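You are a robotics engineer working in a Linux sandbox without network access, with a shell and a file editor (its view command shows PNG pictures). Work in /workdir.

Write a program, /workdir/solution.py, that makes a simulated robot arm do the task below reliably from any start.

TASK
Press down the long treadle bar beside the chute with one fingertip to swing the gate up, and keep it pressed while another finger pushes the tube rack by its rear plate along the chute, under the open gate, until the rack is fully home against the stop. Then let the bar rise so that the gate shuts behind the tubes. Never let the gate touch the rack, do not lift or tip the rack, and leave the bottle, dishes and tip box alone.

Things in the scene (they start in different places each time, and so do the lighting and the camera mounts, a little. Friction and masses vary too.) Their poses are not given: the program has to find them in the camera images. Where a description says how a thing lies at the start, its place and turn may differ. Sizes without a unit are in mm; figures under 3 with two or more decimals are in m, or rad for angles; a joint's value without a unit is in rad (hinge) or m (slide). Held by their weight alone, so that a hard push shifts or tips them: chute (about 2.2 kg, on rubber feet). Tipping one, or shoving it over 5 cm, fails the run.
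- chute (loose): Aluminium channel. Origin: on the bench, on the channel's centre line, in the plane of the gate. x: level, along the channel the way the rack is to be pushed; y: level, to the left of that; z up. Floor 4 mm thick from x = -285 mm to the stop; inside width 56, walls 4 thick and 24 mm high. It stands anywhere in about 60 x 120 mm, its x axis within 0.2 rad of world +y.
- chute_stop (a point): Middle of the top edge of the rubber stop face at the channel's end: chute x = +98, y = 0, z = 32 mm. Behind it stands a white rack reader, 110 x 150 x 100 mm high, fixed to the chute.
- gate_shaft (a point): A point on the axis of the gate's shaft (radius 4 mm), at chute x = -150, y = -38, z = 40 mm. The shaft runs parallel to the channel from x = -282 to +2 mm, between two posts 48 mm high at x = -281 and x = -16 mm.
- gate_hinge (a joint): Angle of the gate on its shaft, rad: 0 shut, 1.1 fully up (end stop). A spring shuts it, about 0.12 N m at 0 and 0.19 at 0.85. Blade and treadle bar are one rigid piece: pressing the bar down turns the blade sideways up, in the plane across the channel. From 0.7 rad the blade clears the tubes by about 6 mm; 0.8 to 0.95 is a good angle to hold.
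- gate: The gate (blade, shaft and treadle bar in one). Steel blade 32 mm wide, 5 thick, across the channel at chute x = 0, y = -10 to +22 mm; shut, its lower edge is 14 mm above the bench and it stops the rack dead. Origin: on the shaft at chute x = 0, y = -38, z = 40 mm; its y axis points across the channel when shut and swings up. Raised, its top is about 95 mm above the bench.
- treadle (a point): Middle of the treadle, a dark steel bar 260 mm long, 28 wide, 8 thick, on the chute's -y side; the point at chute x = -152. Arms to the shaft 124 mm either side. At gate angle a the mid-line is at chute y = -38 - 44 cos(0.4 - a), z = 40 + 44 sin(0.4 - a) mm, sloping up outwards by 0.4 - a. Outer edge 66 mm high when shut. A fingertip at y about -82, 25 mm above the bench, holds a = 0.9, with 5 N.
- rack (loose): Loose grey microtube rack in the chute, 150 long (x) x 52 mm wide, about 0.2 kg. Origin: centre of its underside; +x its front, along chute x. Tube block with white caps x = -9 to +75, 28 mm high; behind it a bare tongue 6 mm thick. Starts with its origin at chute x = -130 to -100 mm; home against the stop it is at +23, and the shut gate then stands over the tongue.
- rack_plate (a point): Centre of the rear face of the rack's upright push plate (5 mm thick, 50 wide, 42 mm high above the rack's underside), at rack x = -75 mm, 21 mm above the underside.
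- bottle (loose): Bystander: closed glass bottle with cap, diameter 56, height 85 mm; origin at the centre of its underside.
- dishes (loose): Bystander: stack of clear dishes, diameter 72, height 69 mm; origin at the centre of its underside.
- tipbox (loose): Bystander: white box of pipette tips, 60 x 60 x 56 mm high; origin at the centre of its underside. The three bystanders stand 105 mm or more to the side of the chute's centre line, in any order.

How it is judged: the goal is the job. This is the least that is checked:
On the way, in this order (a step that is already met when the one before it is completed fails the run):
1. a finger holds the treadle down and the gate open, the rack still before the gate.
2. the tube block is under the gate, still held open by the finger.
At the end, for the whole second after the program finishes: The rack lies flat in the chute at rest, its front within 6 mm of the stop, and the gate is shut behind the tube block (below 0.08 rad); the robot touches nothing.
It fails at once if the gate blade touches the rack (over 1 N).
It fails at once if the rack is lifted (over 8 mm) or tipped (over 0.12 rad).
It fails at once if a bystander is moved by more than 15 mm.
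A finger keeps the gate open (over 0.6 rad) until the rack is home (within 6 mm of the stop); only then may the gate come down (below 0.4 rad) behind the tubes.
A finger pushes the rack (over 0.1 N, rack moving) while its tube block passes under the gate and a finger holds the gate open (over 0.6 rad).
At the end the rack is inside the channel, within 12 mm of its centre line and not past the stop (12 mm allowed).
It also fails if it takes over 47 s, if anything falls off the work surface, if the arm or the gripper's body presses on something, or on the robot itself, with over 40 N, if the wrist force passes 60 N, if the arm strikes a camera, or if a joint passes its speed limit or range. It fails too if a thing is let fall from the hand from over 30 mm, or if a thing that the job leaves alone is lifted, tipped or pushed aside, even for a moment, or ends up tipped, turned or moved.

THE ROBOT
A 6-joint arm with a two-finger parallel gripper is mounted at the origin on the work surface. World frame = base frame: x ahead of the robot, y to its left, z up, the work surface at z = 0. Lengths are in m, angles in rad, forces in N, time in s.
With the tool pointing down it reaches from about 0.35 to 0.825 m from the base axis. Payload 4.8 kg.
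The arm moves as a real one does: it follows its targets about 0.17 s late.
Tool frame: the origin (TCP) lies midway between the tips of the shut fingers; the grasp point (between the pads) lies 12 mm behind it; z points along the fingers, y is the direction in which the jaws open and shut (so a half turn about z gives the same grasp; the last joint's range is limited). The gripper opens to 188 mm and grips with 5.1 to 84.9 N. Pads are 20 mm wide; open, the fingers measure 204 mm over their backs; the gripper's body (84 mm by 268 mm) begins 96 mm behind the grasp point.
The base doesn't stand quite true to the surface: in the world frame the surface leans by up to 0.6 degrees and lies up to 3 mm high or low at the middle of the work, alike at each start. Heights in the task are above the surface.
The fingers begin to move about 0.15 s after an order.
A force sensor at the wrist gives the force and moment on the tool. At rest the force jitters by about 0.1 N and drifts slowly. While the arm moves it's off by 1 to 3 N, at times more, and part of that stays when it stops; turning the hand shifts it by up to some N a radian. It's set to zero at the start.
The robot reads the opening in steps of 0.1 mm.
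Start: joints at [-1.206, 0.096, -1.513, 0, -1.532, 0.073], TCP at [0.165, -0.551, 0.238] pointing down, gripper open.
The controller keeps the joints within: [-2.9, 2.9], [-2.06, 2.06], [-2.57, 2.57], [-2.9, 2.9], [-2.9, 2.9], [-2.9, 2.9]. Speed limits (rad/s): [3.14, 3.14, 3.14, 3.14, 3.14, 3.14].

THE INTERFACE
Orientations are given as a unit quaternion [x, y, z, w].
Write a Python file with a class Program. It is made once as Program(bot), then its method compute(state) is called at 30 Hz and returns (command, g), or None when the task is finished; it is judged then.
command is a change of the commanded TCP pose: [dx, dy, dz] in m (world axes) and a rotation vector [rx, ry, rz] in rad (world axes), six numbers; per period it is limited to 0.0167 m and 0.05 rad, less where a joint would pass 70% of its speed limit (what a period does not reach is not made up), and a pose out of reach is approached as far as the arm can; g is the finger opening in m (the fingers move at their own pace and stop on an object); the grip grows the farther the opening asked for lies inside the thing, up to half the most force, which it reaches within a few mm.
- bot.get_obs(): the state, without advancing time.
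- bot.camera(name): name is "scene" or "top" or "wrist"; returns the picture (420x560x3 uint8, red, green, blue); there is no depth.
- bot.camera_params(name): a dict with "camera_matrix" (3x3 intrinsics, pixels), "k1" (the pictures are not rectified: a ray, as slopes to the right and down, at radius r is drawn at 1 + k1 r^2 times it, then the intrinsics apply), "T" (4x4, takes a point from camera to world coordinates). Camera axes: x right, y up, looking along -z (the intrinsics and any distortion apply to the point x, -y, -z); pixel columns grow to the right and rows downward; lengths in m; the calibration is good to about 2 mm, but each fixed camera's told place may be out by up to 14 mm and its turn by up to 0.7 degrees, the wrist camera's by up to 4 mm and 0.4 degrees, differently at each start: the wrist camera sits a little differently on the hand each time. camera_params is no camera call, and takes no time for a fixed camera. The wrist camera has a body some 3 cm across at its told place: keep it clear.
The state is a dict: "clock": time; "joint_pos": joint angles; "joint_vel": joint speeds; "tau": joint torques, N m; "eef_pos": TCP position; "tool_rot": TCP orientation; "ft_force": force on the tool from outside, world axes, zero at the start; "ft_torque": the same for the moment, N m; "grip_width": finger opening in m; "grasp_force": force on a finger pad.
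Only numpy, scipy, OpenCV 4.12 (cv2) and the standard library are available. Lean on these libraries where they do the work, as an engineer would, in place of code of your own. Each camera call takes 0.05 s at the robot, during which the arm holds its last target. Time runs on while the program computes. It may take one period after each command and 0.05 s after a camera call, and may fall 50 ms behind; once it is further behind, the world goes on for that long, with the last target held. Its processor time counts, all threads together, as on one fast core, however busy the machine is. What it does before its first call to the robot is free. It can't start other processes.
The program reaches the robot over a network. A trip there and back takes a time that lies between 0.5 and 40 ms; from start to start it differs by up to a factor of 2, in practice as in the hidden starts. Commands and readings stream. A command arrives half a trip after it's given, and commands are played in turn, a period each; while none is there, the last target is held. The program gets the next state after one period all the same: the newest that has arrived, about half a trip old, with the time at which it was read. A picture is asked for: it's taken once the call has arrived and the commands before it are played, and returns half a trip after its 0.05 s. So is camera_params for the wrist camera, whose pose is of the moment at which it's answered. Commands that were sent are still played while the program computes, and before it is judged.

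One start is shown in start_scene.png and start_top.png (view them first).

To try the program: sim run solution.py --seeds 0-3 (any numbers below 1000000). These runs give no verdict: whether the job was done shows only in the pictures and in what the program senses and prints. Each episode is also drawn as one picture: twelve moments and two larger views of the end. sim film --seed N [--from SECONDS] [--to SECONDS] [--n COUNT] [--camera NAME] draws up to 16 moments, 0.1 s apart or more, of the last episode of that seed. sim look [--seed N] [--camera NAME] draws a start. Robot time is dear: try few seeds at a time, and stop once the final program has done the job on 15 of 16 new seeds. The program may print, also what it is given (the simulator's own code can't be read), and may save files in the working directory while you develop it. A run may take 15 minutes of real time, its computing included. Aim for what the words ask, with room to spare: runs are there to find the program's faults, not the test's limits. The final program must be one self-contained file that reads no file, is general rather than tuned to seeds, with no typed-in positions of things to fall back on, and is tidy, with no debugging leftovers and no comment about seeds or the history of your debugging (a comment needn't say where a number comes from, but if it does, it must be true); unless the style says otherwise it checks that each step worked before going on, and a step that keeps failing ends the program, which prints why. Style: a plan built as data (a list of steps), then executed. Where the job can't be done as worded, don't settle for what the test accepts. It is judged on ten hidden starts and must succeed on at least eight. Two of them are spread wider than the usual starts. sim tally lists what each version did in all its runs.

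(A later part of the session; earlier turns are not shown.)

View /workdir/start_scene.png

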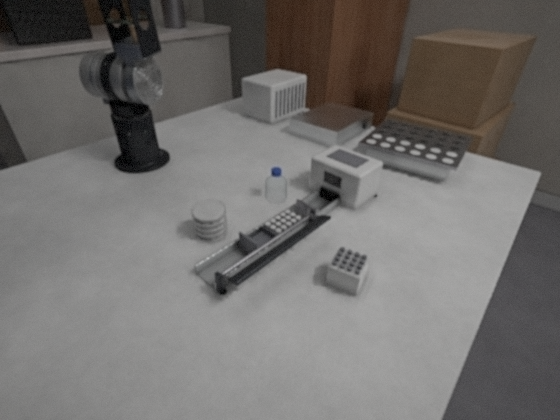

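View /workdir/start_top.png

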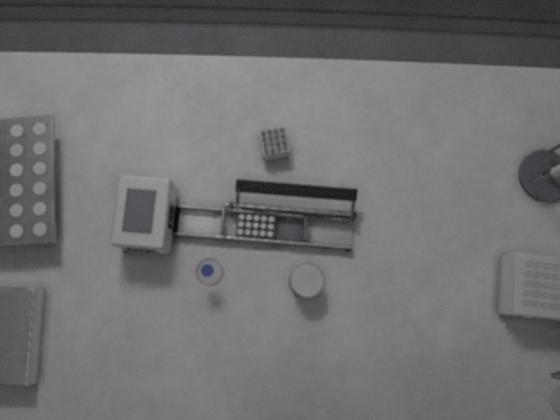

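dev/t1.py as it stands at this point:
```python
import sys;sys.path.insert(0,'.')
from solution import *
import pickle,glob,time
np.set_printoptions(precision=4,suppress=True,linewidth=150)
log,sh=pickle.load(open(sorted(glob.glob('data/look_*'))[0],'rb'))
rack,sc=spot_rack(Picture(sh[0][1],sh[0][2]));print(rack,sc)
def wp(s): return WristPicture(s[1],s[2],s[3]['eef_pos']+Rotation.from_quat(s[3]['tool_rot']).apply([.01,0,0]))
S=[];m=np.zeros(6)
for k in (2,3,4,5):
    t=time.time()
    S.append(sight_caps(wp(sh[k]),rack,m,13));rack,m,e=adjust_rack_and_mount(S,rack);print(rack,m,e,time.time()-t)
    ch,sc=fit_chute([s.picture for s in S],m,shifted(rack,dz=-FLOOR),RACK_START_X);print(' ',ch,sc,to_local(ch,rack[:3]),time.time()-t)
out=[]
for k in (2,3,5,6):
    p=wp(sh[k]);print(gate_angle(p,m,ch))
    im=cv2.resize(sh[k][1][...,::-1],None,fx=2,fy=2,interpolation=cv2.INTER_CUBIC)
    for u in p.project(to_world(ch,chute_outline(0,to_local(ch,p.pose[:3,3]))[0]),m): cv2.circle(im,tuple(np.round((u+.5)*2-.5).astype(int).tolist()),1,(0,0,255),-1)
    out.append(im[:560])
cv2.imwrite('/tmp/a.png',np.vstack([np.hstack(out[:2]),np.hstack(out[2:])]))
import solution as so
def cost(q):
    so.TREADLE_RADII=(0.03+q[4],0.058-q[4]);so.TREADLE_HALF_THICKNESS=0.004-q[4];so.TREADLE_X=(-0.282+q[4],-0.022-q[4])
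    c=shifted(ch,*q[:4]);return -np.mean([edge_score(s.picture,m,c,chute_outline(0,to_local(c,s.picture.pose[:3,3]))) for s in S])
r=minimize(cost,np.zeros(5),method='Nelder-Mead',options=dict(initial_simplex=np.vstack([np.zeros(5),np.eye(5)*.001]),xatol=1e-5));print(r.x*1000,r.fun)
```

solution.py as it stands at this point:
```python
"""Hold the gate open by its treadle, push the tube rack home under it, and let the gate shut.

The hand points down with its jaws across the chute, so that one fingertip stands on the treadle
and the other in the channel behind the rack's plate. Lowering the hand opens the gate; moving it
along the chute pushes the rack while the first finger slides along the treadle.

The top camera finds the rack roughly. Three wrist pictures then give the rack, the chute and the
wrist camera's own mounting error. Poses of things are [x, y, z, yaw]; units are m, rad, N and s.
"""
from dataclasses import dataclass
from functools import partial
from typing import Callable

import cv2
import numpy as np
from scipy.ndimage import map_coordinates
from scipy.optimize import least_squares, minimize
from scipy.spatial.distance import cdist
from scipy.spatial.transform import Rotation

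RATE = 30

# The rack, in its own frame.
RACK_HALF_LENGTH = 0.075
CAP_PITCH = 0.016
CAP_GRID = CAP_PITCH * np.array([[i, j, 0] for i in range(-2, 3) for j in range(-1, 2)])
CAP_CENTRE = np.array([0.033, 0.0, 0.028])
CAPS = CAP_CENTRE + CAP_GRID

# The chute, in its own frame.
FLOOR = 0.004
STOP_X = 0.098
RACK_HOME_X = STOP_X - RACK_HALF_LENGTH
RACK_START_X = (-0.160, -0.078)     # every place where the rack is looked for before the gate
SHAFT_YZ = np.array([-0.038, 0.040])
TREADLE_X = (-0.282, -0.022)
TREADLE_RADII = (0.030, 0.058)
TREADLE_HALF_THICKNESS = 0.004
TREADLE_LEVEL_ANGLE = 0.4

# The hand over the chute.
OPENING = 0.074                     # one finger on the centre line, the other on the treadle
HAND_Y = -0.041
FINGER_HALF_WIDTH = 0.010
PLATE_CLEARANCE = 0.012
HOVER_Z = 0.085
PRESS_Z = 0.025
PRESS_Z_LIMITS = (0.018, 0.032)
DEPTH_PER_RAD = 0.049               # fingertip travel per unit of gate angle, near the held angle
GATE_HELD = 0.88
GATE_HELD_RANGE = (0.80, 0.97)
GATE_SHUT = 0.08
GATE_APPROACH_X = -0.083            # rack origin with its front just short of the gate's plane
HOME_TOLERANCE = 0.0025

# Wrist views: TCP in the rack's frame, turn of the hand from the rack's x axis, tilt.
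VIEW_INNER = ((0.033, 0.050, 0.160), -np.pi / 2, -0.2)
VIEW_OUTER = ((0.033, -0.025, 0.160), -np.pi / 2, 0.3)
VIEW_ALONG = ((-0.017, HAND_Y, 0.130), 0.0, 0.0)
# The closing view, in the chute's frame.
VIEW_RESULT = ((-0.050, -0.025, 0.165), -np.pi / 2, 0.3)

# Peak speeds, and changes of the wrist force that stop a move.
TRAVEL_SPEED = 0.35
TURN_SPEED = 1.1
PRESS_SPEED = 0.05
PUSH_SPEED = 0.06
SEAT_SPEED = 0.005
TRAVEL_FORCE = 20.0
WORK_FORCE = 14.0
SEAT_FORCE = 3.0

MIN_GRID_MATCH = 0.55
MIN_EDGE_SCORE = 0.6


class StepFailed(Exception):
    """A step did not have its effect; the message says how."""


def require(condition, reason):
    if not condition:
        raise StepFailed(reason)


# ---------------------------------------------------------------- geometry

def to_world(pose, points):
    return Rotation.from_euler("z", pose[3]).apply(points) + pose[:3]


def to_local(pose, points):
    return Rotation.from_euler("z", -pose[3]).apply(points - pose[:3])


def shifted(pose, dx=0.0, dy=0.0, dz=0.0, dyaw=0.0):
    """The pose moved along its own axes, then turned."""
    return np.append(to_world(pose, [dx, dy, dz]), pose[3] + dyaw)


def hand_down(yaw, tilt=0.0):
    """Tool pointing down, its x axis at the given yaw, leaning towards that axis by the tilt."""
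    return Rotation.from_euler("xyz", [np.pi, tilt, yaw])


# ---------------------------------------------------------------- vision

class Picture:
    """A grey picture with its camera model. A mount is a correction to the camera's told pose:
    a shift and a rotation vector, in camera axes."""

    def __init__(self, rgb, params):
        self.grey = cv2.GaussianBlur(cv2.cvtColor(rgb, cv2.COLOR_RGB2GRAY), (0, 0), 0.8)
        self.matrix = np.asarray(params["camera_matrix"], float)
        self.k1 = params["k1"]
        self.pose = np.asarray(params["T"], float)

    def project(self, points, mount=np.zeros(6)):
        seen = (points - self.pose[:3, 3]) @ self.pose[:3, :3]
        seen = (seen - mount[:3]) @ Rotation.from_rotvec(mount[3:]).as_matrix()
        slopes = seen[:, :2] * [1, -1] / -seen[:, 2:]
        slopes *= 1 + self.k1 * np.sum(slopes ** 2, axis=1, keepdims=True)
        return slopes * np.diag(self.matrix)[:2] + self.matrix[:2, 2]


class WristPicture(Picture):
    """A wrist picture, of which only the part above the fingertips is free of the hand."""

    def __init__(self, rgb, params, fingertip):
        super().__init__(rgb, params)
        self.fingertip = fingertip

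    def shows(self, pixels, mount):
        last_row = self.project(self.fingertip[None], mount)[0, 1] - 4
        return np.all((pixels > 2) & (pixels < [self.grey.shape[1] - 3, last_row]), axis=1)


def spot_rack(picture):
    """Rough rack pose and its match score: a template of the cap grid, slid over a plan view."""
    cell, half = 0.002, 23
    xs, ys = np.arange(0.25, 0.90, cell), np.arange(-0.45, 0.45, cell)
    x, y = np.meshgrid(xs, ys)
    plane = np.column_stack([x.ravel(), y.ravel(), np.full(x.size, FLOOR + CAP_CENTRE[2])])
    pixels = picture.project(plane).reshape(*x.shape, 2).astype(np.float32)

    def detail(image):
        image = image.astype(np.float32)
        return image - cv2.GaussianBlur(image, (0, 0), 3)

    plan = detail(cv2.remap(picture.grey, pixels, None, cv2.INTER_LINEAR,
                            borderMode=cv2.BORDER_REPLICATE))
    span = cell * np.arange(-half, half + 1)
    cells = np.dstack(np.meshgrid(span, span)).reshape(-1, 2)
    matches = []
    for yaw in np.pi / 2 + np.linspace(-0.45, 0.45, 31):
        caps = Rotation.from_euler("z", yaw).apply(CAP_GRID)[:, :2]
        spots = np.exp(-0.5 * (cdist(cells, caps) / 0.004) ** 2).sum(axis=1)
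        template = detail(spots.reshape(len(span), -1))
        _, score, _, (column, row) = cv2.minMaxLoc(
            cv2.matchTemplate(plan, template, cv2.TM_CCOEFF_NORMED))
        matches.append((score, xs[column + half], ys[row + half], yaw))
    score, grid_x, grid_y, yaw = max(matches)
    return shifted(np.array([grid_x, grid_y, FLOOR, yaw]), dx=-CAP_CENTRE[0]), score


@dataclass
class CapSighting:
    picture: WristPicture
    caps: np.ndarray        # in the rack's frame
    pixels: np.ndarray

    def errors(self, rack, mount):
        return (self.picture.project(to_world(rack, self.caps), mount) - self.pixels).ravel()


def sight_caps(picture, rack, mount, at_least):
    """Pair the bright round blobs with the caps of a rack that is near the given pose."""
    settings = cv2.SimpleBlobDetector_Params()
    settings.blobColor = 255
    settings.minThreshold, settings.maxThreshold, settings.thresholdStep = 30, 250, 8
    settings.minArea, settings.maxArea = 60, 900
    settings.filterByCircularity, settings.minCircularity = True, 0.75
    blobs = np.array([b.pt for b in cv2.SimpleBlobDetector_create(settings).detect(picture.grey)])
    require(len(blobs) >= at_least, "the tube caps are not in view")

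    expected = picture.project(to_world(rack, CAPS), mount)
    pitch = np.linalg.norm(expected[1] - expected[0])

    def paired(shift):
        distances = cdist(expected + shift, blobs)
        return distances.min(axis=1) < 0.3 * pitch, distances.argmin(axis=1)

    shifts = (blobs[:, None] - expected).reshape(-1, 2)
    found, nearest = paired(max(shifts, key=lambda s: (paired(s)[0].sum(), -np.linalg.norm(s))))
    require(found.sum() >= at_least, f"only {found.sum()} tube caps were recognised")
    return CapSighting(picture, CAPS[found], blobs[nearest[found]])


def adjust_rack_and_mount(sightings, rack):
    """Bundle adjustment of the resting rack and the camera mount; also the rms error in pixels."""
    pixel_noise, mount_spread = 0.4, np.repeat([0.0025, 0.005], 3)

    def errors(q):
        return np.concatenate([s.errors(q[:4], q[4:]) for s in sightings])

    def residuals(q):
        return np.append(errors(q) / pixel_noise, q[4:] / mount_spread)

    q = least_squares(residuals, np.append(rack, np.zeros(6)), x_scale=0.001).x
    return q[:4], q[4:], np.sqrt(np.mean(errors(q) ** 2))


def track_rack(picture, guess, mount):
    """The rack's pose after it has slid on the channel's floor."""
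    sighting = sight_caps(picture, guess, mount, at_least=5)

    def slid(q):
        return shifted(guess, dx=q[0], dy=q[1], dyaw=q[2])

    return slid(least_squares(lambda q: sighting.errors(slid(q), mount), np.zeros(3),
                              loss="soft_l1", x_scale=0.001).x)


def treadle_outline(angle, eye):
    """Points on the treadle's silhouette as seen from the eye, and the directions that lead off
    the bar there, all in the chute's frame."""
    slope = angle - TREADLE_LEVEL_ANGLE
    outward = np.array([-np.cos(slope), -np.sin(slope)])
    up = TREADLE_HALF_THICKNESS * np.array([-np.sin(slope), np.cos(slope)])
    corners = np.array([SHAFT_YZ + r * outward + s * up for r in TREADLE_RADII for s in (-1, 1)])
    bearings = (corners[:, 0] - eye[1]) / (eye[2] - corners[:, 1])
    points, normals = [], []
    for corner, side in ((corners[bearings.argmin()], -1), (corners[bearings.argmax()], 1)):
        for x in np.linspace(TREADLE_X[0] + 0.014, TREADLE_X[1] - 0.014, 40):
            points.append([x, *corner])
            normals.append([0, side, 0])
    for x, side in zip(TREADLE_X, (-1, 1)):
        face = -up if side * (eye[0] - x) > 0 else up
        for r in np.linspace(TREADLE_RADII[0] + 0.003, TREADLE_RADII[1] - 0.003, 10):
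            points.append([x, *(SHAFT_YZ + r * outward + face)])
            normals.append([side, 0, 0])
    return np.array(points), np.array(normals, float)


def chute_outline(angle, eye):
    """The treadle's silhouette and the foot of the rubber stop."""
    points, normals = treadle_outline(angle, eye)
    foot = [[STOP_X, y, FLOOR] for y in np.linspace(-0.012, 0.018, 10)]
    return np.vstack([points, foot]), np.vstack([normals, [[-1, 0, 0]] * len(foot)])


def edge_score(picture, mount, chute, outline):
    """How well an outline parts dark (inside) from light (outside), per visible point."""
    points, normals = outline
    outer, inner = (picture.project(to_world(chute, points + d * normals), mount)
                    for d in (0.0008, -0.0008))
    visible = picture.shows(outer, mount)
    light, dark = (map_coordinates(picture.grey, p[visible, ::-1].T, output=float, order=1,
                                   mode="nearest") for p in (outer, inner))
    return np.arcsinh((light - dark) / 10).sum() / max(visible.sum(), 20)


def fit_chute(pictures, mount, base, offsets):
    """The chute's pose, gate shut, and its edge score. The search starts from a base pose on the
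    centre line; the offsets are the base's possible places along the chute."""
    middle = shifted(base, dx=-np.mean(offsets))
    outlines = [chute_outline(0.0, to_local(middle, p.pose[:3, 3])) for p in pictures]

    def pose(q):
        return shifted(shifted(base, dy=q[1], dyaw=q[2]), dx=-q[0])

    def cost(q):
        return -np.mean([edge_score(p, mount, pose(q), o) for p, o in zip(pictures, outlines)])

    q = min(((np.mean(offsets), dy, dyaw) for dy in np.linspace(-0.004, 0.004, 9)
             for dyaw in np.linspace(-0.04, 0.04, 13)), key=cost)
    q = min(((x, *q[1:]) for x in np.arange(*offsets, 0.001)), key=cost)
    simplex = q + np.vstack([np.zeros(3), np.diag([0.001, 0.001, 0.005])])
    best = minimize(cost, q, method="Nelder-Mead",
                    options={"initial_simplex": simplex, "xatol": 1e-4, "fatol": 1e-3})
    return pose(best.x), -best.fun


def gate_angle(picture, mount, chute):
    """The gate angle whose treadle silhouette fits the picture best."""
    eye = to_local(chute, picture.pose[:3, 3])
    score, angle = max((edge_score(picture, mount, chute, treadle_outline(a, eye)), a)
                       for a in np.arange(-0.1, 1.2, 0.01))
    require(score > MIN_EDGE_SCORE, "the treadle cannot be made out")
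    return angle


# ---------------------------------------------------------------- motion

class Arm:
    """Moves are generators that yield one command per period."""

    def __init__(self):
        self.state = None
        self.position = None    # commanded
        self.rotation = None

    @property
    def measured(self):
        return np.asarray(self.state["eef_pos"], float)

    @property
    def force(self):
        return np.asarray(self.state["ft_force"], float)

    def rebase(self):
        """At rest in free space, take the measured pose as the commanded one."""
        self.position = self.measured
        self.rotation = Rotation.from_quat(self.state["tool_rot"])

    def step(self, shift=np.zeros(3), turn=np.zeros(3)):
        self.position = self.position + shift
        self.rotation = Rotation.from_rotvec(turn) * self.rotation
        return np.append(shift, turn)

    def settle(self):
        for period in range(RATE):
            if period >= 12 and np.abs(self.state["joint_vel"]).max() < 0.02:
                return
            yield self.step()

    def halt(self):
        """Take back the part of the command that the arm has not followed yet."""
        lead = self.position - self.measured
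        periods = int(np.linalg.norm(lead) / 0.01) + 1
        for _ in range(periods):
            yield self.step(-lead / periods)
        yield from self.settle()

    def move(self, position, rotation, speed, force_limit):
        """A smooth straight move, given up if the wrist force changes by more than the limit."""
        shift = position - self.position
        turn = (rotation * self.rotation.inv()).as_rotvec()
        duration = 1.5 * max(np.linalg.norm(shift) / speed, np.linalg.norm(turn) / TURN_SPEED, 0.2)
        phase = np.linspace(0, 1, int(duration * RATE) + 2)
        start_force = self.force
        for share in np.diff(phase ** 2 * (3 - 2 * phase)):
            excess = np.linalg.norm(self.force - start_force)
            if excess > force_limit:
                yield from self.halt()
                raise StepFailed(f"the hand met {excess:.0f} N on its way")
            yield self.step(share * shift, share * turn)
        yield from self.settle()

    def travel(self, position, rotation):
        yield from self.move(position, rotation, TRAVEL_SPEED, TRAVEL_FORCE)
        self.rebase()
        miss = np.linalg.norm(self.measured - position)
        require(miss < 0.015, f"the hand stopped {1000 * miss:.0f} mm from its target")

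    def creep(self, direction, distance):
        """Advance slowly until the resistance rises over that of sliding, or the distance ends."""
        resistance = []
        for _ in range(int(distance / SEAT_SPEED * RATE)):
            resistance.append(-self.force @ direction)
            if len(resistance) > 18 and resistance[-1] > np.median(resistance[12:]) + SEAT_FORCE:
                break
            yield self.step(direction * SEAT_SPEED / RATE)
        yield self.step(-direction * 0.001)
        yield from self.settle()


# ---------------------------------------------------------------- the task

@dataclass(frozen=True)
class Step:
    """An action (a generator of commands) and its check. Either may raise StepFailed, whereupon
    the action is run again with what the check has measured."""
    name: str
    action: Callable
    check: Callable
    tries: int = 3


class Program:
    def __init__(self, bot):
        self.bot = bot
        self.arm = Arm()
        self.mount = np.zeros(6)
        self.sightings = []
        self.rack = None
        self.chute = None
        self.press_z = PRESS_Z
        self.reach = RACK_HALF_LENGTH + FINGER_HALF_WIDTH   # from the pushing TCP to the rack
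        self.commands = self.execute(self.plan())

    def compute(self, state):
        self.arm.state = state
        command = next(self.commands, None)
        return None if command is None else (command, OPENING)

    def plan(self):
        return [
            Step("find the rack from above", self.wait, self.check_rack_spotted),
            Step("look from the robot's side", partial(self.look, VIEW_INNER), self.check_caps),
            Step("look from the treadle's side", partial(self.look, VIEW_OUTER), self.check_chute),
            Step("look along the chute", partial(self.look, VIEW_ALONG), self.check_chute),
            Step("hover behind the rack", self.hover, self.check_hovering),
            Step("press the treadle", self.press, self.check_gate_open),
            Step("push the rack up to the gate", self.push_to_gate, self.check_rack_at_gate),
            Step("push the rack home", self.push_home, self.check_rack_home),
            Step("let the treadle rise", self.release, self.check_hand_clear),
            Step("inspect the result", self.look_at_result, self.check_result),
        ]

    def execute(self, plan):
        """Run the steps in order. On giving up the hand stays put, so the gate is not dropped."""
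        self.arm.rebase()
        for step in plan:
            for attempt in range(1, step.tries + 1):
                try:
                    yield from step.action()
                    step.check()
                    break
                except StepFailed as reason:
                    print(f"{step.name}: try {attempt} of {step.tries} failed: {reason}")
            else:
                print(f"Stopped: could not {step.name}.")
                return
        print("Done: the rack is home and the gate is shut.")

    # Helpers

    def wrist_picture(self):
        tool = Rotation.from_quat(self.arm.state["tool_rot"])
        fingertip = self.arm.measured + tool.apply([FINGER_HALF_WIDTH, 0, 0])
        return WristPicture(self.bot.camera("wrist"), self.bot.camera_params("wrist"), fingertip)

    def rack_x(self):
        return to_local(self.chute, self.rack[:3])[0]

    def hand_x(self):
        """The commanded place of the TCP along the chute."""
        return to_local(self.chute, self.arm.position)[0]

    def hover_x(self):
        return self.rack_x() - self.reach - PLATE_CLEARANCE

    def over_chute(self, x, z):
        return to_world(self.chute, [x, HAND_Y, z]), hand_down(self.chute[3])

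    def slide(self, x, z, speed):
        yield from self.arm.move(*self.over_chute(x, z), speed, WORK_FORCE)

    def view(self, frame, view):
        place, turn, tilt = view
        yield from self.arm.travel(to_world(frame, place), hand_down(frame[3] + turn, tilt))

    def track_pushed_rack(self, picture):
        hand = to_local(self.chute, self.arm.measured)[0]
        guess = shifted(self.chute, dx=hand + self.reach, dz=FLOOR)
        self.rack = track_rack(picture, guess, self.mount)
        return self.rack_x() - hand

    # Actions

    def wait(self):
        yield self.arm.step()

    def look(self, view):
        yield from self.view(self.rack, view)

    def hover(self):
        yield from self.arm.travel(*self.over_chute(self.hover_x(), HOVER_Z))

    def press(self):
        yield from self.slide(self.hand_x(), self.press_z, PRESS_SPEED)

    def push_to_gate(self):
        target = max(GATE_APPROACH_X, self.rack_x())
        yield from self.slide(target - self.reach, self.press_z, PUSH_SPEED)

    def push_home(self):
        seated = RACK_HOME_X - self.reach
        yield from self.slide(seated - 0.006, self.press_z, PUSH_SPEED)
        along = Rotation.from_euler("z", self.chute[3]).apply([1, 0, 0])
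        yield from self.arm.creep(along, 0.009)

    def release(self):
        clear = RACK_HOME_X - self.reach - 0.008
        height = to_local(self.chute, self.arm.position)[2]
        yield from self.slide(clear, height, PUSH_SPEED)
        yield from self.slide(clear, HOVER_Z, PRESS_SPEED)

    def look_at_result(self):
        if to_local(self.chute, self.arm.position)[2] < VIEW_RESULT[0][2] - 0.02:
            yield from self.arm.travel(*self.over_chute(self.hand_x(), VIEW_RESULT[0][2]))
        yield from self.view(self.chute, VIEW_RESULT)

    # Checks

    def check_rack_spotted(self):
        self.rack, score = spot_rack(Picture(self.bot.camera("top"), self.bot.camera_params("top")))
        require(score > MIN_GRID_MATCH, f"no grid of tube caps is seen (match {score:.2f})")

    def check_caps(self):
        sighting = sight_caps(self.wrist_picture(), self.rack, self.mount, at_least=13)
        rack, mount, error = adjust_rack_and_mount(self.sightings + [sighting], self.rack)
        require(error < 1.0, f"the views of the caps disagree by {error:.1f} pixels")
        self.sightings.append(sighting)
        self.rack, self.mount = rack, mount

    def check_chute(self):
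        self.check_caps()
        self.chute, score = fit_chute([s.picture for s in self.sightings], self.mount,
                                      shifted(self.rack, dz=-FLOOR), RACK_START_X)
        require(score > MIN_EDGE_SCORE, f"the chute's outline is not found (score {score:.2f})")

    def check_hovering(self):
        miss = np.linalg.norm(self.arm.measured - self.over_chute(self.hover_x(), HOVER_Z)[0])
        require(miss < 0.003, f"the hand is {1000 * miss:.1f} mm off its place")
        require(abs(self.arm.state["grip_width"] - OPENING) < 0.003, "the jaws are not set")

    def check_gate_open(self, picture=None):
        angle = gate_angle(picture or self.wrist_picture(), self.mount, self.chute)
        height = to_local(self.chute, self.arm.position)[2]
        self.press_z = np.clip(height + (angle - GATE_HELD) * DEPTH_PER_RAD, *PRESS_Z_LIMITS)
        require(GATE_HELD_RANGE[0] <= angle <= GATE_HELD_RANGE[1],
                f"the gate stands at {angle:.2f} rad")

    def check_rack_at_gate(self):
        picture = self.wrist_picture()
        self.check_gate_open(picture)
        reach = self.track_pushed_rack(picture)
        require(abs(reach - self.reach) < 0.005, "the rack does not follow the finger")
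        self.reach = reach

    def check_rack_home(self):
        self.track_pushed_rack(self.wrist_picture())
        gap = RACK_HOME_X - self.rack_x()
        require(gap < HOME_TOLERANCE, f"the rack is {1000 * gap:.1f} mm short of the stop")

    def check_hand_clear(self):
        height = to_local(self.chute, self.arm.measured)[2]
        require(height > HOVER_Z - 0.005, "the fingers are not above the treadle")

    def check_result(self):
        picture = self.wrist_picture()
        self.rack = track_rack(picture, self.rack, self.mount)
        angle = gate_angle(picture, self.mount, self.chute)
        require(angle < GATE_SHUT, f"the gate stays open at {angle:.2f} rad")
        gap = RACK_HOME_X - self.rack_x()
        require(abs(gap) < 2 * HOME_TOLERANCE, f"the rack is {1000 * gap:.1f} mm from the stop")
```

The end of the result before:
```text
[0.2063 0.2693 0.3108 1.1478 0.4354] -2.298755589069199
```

```bash
cd /workdir; python3 - <<'E'
s=open('solution.py').read()
s=s.replace('''TREADLE_X = (-0.282, -0.022)
TREADLE_RADII = (0.030, 0.058)
TREADLE_HALF_THICKNESS = 0.004
''','''ROUNDING = 0.0005                   # the treadle's rounded edges make it look this much smaller
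TREADLE_X = (-0.282 + ROUNDING, -0.022 - ROUNDING)
TREADLE_RADII = (0.030 + ROUNDING, 0.058 - ROUNDING)
TREADLE_HALF_THICKNESS = 0.004 - ROUNDING
''')
open('solution.py','w').write(s)
E
cat solution.py dev/tail.py > dev/rec.py; sim run dev/rec.py --seeds 0
```

```text
seed 0: ran (25.29 s, 0.42 s of it while the program computed)
  peaks (forces smoothed over 0.04 s; joint_speed as a share of its limit): {'wrist_N': 9.2, 'joint_speed': 0.43}
  printed:
        spot_rack (array([ 0.5611, -0.0123,  0.004 ,  1.3608]), 0.8477054834365845)
    0.0 find the rack from above F [0.1819 0.1111 0.0207]
        adjust_rack_and_mount (array([ 0.5511, -0.0148,  0.0059,  1.3874]), array([ 0.    , -0.    , -0.    ,  0.0509, -0.1053, -0.0022]), np.float64(0.05))
    3.5 look from the robot's side F [-1.1593  0.3898 -1.7434]
        adjust_rack_and_mount (array([ 0.5532, -0.0156,  0.0067,  1.3877]), array([ 0.0196,  1.5656,  0.5574,  1.8275, -1.1469,  0.0007]), np.float64(0.07))
        fit_chute (array([0.5722, 0.0884, 0.0027, 1.3882]), np.float64(2.2170828519441415))
    4.8 look from the treadle's side F [-1.1661  0.2174 -1.4892] hand [-73.1632 -24.7938 163.2153] rack [-105.7809   -0.2119    4.    ] reach 85.0 pz 25.0
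        adjust_rack_and_mount (array([ 0.5532, -0.0134,  0.0068,  1.3874]), array([-1.6466,  1.1784,  0.7376,  1.6812,  0.3604,  0.2218]), np.float64(0.07))
        fit_chute (array([0.5727, 0.0908, 0.0028, 1.3862]), np.float64(2.2518808631342453))
    7.5 look along the chute F [-0.4243 -0.6681 -1.6235] hand [-123.4     -40.1141  133.857 ] rack [-105.9996   -0.008     4.    ] reach 85.0 pz 25.0
    8.6 hover behind the rack F [-0.6089 -0.3847 -1.8346] hand [-203.3961  -40.9294   86.4166] rack [-105.9996   -0.008     4.    ] reach 85.0 pz 25.0
        gate_angle 0.88
    10.9 press the treadle F [-1.6534 -1.591   3.2622] hand [-203.9546  -39.2032   23.4784] rack [-105.9996   -0.008     4.    ] reach 85.0 pz 25.0
        gate_angle 0.85
    12.2 push the rack up to the gate F [ 0.9613 -5.5043  1.2877] hand [-168.4178  -40.5297   23.1723] rack [-83.585    1.7272   4.    ] reach 84.8 pz 23.5
    17.4 push the rack home F [ 0.2723 -9.9765  2.3473] hand [-62.0175 -40.9788  22.1805] rack [22.6047  1.0057  4.    ] reach 84.8 pz 23.5
    20.5 let the treadle rise F [-0.7871 -0.7462 -1.5896] hand [-71.0825 -41.2853  83.6386] rack [22.6047  1.0057  4.    ] reach 84.8 pz 23.5
        gate_angle -0.0
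    23.8 inspect the result F [-0.7008  0.1313 -1.3096] hand [-49.0026 -25.1921 166.442 ] rack [22.2433  1.445   4.    ] reach 84.8 pz 23.5
    Done: the rack is home and the gate is shut.
    /workdir/data/run_1799214592192710276.pkl
seed 0 drawn, picture: /workdir/pics/film_3_0.png
1 run
```

View /workdir/pics/film_3_0.png

```bash
cd /workdir; cat > dev/an.py <<'E'
import sys;sys.path.insert(0,'.')
from solution import *
import pickle,glob
np.set_printoptions(precision=1,suppress=True,linewidth=150)
d=pickle.load(open(sorted(glob.glob('data/run_*'))[int(sys.argv[1])],'rb'));ch=d['chute'];m=d['mount']
Rz=Rotation.from_euler('z',-ch[3])
if len(sys.argv)>2:
  for i,(c,s,p) in enumerate(d['log']):
    if c.startswith(('press','push','let')) and i%3==0: print(c[:18],'%.2f'%s['clock'],to_local(ch,p)*1000,to_local(ch,s['eef_pos'])*1000,Rz.apply(s['ft_force']),'%.1f'%(s['grip_width']*1000),'%.1f'%s['grasp_force'])
out=[]
for n,im,cam,st in d['shots'][1:]:
    p=WristPicture(im,cam,st['eef_pos']+Rotation.from_quat(st['tool_rot']).apply([.01,0,0]))
    a=gate_angle(p,m,ch);im=im[...,::-1].copy()
    for u in p.project(to_world(ch,chute_outline(a,to_local(ch,p.pose[:3,3]))[0]),m): cv2.circle(im,tuple(np.round(u).astype(int).tolist()),0,(0,0,255),-1)
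    cv2.putText(im,'%.2f'%a,(10,400),0,1,(0,255,255));out.append(im)
while len(out)%3: out.append(out[0]*0)
cv2.imwrite('/tmp/a.png',np.vstack([np.hstack(out[i:i+3]) for i in range(0,len(out),3)]))
E
python3 dev/an.py -1 v
```

View /tmp/a.png

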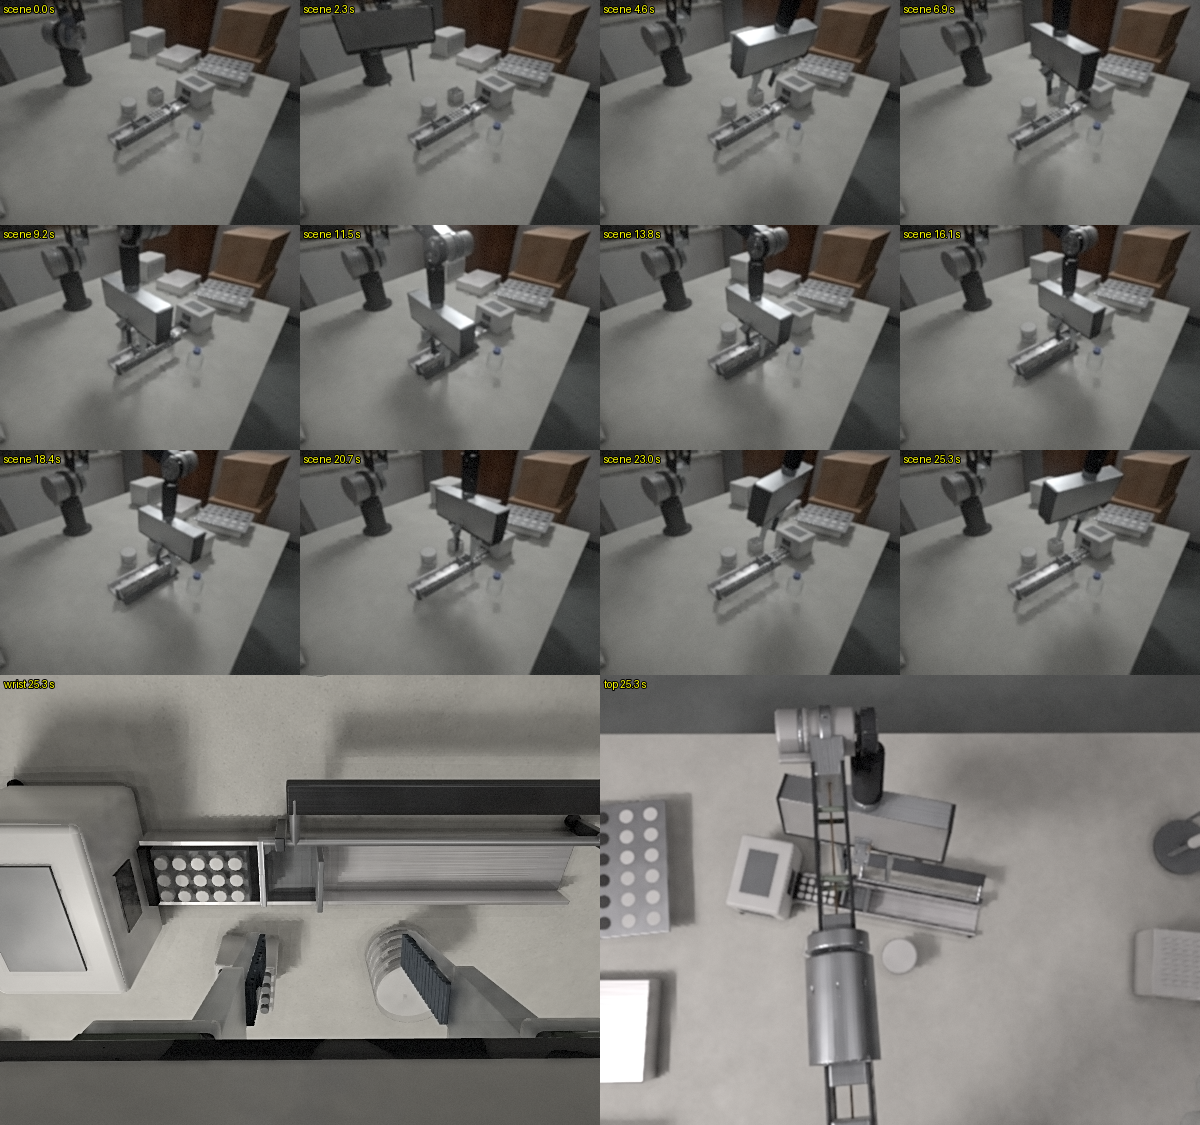

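```text
press the treadle 8.60 [-203.4  -40.9   86.4] [-203.4  -40.9   86.4] [-0.5  0.5 -1.8] 74.0 0.0
press the treadle 8.70 [-203.4  -40.9   85.5] [-203.5  -40.9   85.8] [-1.2  0.7 -1.5] 74.0 0.0
press the treadle 8.80 [-203.4  -40.9   83.8] [-203.5  -41.    85.3] [-0.9  0.5 -1.5] 74.0 0.0
press the treadle 8.90 [-203.4  -40.9   81.2] [-203.5  -41.    84.2] [-1.1  0.7 -1.5] 74.0 0.0
press the treadle 9.00 [-203.4  -40.9   78. ] [-203.5  -40.9   82.5] [-1.4  0.8 -1. ] 74.0 0.0
press the treadle 9.10 [-203.4  -40.9   74.2] [-203.4  -40.9   80. ] [-1.3  1.1 -1.4] 74.0 0.0
press the treadle 9.20 [-203.4  -40.9   70. ] [-203.4  -40.9   76.8] [-1.4  0.5 -1.4] 74.0 0.0
press the treadle 9.30 [-203.4  -41.    65.4] [-203.5  -40.9   73.1] [-1.2  0.7 -1.5] 74.0 0.0
press the treadle 9.40 [-203.4  -41.    60.6] [-203.5  -40.9   68.9] [-1.1  1.2 -1. ] 74.0 0.0
press the treadle 9.50 [-203.4  -41.    55.7] [-203.5  -41.4   64.7] [-0.9  0.6  0.4] 74.0 1.1
press the treadle 9.60 [-203.4  -41.    50.8] [-203.7  -43.    60.6] [-1.1 -1.8  2.4] 74.0 1.3
press the treadle 9.70 [-203.4  -41.    46. ] [-203.9  -43.3   56.2] [-0.9 -1.9  2. ] 74.0 1.4
press the treadle 9.80 [-203.4  -41.    41.4] [-204.   -42.8   51. ] [-0.7 -2.2  2.3] 74.0 1.6
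press the treadle 9.90 [-203.4  -41.    37.2] [-204.   -42.5   46. ] [-0.6 -2.2  2.1] 74.0 1.7
press the treadle 10.00 [-203.4  -41.    33.4] [-204.1  -42.1   41.2] [-0.3 -3.1  1.8] 74.0 1.9
press the treadle 10.10 [-203.4  -41.    30.2] [-204.1  -42.    36.9] [-0.2 -4.1  2.1] 74.0 2.0
press the treadle 10.20 [-203.4  -41.    27.6] [-204.1  -41.6   32.9] [-0.4 -3.4  1.4] 74.0 2.1
press the treadle 10.30 [-203.4  -41.    25.9] [-204.1  -40.9   29.4] [-1.5 -3.   2. ] 74.0 2.1
press the treadle 10.40 [-203.4  -41.    25.1] [-203.9  -40.2   26.6] [-0.9 -0.9  2.2] 74.0 2.1
press the treadle 10.50 [-203.4  -41.    25. ] [-203.9  -39.6   24.7] [-1.   0.4  2.9] 74.0 2.0
press the treadle 10.60 [-203.4  -41.    25. ] [-203.9  -39.3   23.7] [-1.2  1.2  3.1] 73.9 1.9
press the treadle 10.70 [-203.4  -41.    25. ] [-203.9  -39.2   23.5] [-1.5  1.   3.3] 73.9 1.9
press the treadle 10.80 [-203.4  -41.    25. ] [-203.9  -39.2   23.5] [-1.8  1.4  3.2] 73.9 1.9
push the rack up t 10.98 [-202.8  -41.    25. ] [-204.   -39.2   23.5] [-1.9  1.2  3.2] 73.9 1.9
push the rack up t 11.08 [-200.2  -41.    25. ] [-204.   -39.2   23.4] [-2.2  1.9  3.3] 73.9 1.9
push the rack up t 11.18 [-195.9  -41.    25. ] [-203.6  -39.7   23.5] [-3.3  2.   2.8] 73.9 1.8
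push the rack up t 11.28 [-190.6  -41.    25. ] [-203.2  -40.4   23.8] [-5.8  2.1  2.9] 73.9 1.8
push the rack up t 11.38 [-184.7  -41.    25. ] [-198.9  -42.9   23.7] [-4.3  1.   2.1] 74.0 1.7
push the rack up t 11.48 [-179.  -41.   25.] [-193.3  -44.1   23.8] [-4.8 -0.4  1.1] 74.0 1.8
push the rack up t 11.58 [-173.9  -41.    25. ] [-187.   -43.8   23.7] [-4.8 -1.2  1.2] 74.0 2.0
push the rack up t 11.68 [-170.1  -41.    25. ] [-180.9  -42.8   23.6] [-5.7 -1.7  2. ] 74.0 2.0
push the rack up t 11.78 [-168.1  -41.    25. ] [-175.7  -41.8   23.3] [-5.8 -2.2  2. ] 74.0 2.2
push the rack up t 11.88 [-168.  -41.   25.] [-171.8  -41.1   23. ] [-5.6 -2.   1.4] 74.0 2.2
push the rack up t 11.98 [-168.  -41.   25.] [-169.6  -40.6   22.8] [-5.2 -2.6  1.7] 74.0 2.2
push the rack up t 12.08 [-168.  -41.   25.] [-168.8  -40.5   22.8] [-5.4 -2.6  1.1] 74.0 2.2
push the rack up t 12.18 [-168.  -41.   25.] [-168.4  -40.5   23. ] [-5.3 -2.2  1.2] 74.0 2.1
push the rack home 12.42 [-167.8  -41.    25. ] [-168.4  -40.6   23.4] [-5.4 -1.4  1.3] 74.0 2.1
push the rack home 12.52 [-166.8  -41.    25. ] [-168.4  -40.6   23.5] [-5.4 -1.5  1.3] 74.0 2.1
push the rack home 12.62 [-164.9  -41.    25. ] [-168.   -40.7   23.5] [-5.3 -1.2  1.7] 74.0 2.1
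push the rack home 12.72 [-162.3  -41.    24.9] [-166.9  -40.7   23.6] [-5.7 -0.9  1.4] 74.0 2.1
push the rack home 12.82 [-159.1  -41.    24.9] [-164.9  -40.8   23.7] [-5.2 -1.   1.4] 74.0 2.1
push the rack home 12.92 [-155.2  -41.    24.8] [-162.4  -40.9   23.8] [-5.6 -0.9  2.3] 74.0 2.2
push the rack home 13.02 [-150.8  -41.    24.7] [-159.3  -40.9   23.7] [-6.1 -1.5  2.4] 74.0 2.2
push the rack home 13.12 [-146.   -41.    24.7] [-155.5  -40.9   23.6] [-5.2 -0.6  2.8] 74.0 2.2
push the rack home 13.22 [-140.9  -41.    24.6] [-151.3  -40.8   23.4] [-5.8 -0.9  2.8] 74.0 2.2
push the rack home 13.32 [-135.4  -41.    24.5] [-146.5  -40.9   23.4] [-6.  -1.   2.5] 74.0 2.2
push the rack home 13.42 [-129.7  -41.    24.4] [-141.4  -40.9   23.3] [-4.9 -0.9  2.7] 74.0 2.2
push the rack home 13.52 [-123.8  -41.    24.4] [-136.   -40.9   23.2] [-4.7 -0.3  2.6] 74.0 2.2
push the rack home 13.62 [-117.9  -41.    24.3] [-130.4  -40.9   23.1] [-5.3 -0.7  1.8] 74.0 2.2
push the rack home 13.72 [-112.   -41.    24.2] [-124.6  -41.    23. ] [-5.1 -0.7  2.2] 74.0 2.2
push the rack home 13.82 [-106.2  -41.    24.1] [-118.7  -41.    22.9] [-6.  -0.6  2.4] 74.0 2.2
push the rack home 13.92 [-100.5  -41.    24. ] [-112.8  -41.1   22.8] [-6.  -0.4  2.4] 74.0 2.2
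push the rack home 14.02 [-95.  -41.   23.9] [-107.   -41.1   22.7] [-5.5 -0.6  2.7] 74.0 2.2
push the rack home 14.12 [-89.8 -41.   23.9] [-101.3  -41.2   22.7] [-5.5 -1.4  2.8] 74.0 2.2
push the rack home 14.22 [-85.  -41.   23.8] [-95.8 -41.1  22.6] [-5.6 -1.6  2.2] 74.0 2.2
push the rack home 14.32 [-80.6 -41.   23.7] [-90.7 -41.1  22.5] [-5.5 -1.1  2.6] 74.0 2.2
push the rack home 14.42 [-76.8 -41.   23.7] [-85.9 -41.   22.4] [-5.6 -1.8  2.2] 74.0 2.2
push the rack home 14.52 [-73.5 -41.   23.6] [-81.5 -41.   22.4] [-5.2 -1.5  2.7] 74.0 2.2
push the rack home 14.62 [-70.9 -41.   23.6] [-77.6 -41.   22.3] [-5.9 -1.5  2.2] 74.0 2.2
push the rack home 14.72 [-69.1 -41.   23.5] [-74.3 -41.   22.3] [-5.7 -1.4  2.2] 74.0 2.2
push the rack home 14.82 [-68.  -41.   23.5] [-71.7 -41.   22.3] [-5.4 -1.3  2.6] 74.0 2.2
push the rack home 14.92 [-67.8 -41.   23.5] [-69.7 -41.   22.2] [-5.9 -1.6  2.1] 74.0 2.3
push the rack home 15.02 [-67.8 -41.   23.5] [-68.6 -41.   22.2] [-5.7 -1.3  2.1] 74.0 2.2
push the rack home 15.12 [-67.8 -41.   23.5] [-68.3 -40.9  22.2] [-5.9 -1.4  2.5] 74.0 2.3
push the rack home 15.22 [-67.8 -41.   23.5] [-68.3 -41.   22.2] [-6.1 -1.4  2.5] 74.0 2.3
push the rack home 15.32 [-67.7 -41.   23.5] [-68.3 -41.   22.2] [-6.2 -1.4  2.6] 74.0 2.3
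push the rack home 15.42 [-67.2 -41.   23.5] [-68.3 -40.9  22.2] [-6.3 -1.2  2.6] 74.0 2.3
push the rack home 15.52 [-66.7 -41.   23.5] [-68.2 -41.   22.2] [-6.7 -1.2  2.7] 74.0 2.3
push the rack home 15.62 [-66.2 -41.   23.5] [-67.6 -40.9  22.2] [-5.9 -2.   2.5] 74.0 2.3
push the rack home 15.72 [-65.7 -41.   23.5] [-67.  -41.   22.2] [-5.6 -1.9  2.5] 74.0 2.3
push the rack home 15.82 [-65.2 -41.   23.5] [-66.4 -41.   22.2] [-5.8 -1.7  2.3] 74.0 2.3
push the rack home 15.92 [-64.7 -41.   23.5] [-65.9 -41.   22.2] [-5.6 -1.6  2.2] 74.0 2.3
push the rack home 16.02 [-64.2 -41.   23.5] [-65.4 -41.   22.2] [-5.7 -1.3  2.4] 74.0 2.3
push the rack home 16.12 [-63.7 -41.   23.5] [-64.9 -41.   22.2] [-5.6 -1.5  2.4] 74.0 2.2
push the rack home 16.22 [-63.2 -41.   23.5] [-64.3 -41.   22.2] [-5.7 -1.3  2.5] 74.0 2.2
push the rack home 16.32 [-62.7 -41.   23.5] [-63.9 -41.   22.2] [-5.5 -1.1  2.6] 74.0 2.2
push the rack home 16.42 [-62.2 -41.   23.5] [-63.4 -41.   22.2] [-6.  -1.2  2.3] 74.0 2.2
push the rack home 16.52 [-61.7 -41.   23.5] [-62.9 -41.   22.2] [-5.4 -1.4  2.3] 74.0 2.2
push the rack home 16.62 [-61.2 -41.   23.5] [-62.4 -41.   22.2] [-5.6 -1.5  2.1] 74.0 2.2
push the rack home 16.72 [-60.7 -41.   23.5] [-62.1 -41.   22.2] [-6.3 -1.5  2.2] 74.0 2.6
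push the rack home 16.82 [-60.2 -41.   23.5] [-62.1 -41.   22.2] [-7.7 -1.8  2.2] 74.0 3.2
push the rack home 16.92 [-60.8 -41.   23.5] [-62.  -41.   22.2] [-9.  -2.   2.3] 74.0 3.8
push the rack home 17.02 [-60.8 -41.   23.5] [-62.  -41.   22.2] [-9.7 -2.1  2.5] 74.0 4.2
push the rack home 17.12 [-60.8 -41.   23.5] [-62.  -41.   22.2] [-9.7 -2.1  2.5] 74.0 4.2
push the rack home 17.22 [-60.8 -41.   23.5] [-62.  -41.   22.2] [-9.8 -2.1  2.4] 74.0 4.2
push the rack home 17.32 [-60.8 -41.   23.5] [-62.  -41.   22.2] [-9.8 -2.1  2.4] 74.0 4.2
let the treadle ri 17.50 [-62.8 -41.   23.5] [-62.  -41.   22.2] [-9.8 -2.   2.4] 74.0 4.2
let the treadle ri 17.60 [-66.7 -41.   23.5] [-62.  -41.   22.2] [-9.9 -2.1  2.3] 74.0 4.2
let the treadle ri 17.70 [-69.6 -41.   23.5] [-62.  -41.   22.2] [-7.8 -1.6  2.3] 74.0 3.4
let the treadle ri 17.80 [-69.8 -41.   23.5] [-62.2 -40.9  22. ] [-2.4 -0.6  2.3] 74.0 2.0
let the treadle ri 17.90 [-69.8 -41.   23.5] [-62.3 -40.8  21.7] [ 0.8 -1.2  1.7] 74.0 2.0
let the treadle ri 18.00 [-69.8 -41.   23.5] [-62.6 -40.4  21.1] [ 0.2 -3.1  0.8] 74.0 2.1
let the treadle ri 18.10 [-69.8 -41.   23.5] [-62.6 -40.6  21.5] [ 1.  -4.2  0.9] 74.0 2.1
let the treadle ri 18.20 [-69.8 -41.   23.6] [-62.9 -40.6  21.9] [ 1.9 -3.1  1.2] 74.0 2.1
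let the treadle ri 18.30 [-69.8 -41.   24.4] [-63.1 -40.6  21.9] [ 3.1 -3.5  1.1] 74.0 2.1
let the treadle ri 18.40 [-69.8 -41.   26.2] [-63.  -40.7  22.1] [ 3.2 -3.5  1. ] 74.0 2.1
let the treadle ri 18.50 [-69.8 -41.   28.7] [-63.1 -40.9  22.6] [ 2.5 -3.2  1.1] 74.0 2.0
let the treadle ri 18.60 [-69.8 -41.   31.9] [-63.2 -41.2  23.7] [ 2.4 -3.5  0.9] 74.0 2.0
let the treadle ri 18.70 [-69.8 -41.   35.7] [-63.9 -40.5  25.2] [ 1.1 -4.8  0.5] 74.0 2.1
let the treadle ri 18.80 [-69.8 -41.   40. ] [-64.5 -39.5  27.3] [ 1.  -4.2  0.5] 74.0 2.1
let the treadle ri 18.90 [-69.8 -41.   44.5] [-64.9 -39.2  30.8] [ 0.3 -4.6  0.8] 74.0 1.9
let the treadle ri 19.00 [-69.8 -41.   49.3] [-65.4 -38.8  35.3] [ 0.4 -2.8  0.9] 74.0 1.8
let the treadle ri 19.10 [-69.8 -41.   54.3] [-66.3 -38.4  40.6] [ 2.  -1.   1.7] 74.0 1.6
let the treadle ri 19.20 [-69.8 -41.   59.2] [-67.6 -37.9  45.6] [1.8 1.6 1.5] 74.0 1.3
let the treadle ri 19.30 [-69.8 -41.   64. ] [-69.1 -37.6  50.6] [1.2 2.5 0.3] 73.9 1.1
let the treadle ri 19.40 [-69.8 -41.   68.6] [-70.4 -36.5  56. ] [ 0.7  1.8 -0.7] 73.9 1.0
let the treadle ri 19.50 [-69.8 -41.   72.8] [-71.3 -37.2  60.7] [-0.4  3.  -0.5] 73.9 0.9
let the treadle ri 19.60 [-69.8 -41.   76.6] [-71.4 -39.5  65.7] [-0.3  0.3 -2.1] 73.9 0.0
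let the treadle ri 19.70 [-69.8 -41.   79.8] [-70.5 -43.3  70.5] [-1.  -0.2 -1.8] 74.0 0.0
let the treadle ri 19.80 [-69.8 -41.   82.4] [-70.7 -42.6  74.5] [-0.8  1.  -1.6] 74.0 0.0
let the treadle ri 19.90 [-69.8 -41.   84.1] [-70.9 -42.1  77.8] [-1.3  1.3 -1.4] 74.0 0.0
let the treadle ri 20.00 [-69.8 -41.   84.9] [-71.  -41.8  80.5] [-0.7  0.5 -1.5] 74.0 0.0
let the treadle ri 20.10 [-69.8 -41.   85. ] [-71.  -41.6  82.3] [-1.   0.5 -1.4] 74.0 0.0
let the treadle ri 20.20 [-69.8 -41.   85. ] [-71.  -41.5  83.3] [-0.8  0.6 -1.3] 74.0 0.0
let the treadle ri 20.30 [-69.8 -41.   85. ] [-71.1 -41.4  83.5] [-0.7  0.7 -1.5] 74.0 0.0
let the treadle ri 20.40 [-69.8 -41.   85. ] [-71.1 -41.3  83.6] [-0.9  0.7 -1.5] 74.0 0.0
```

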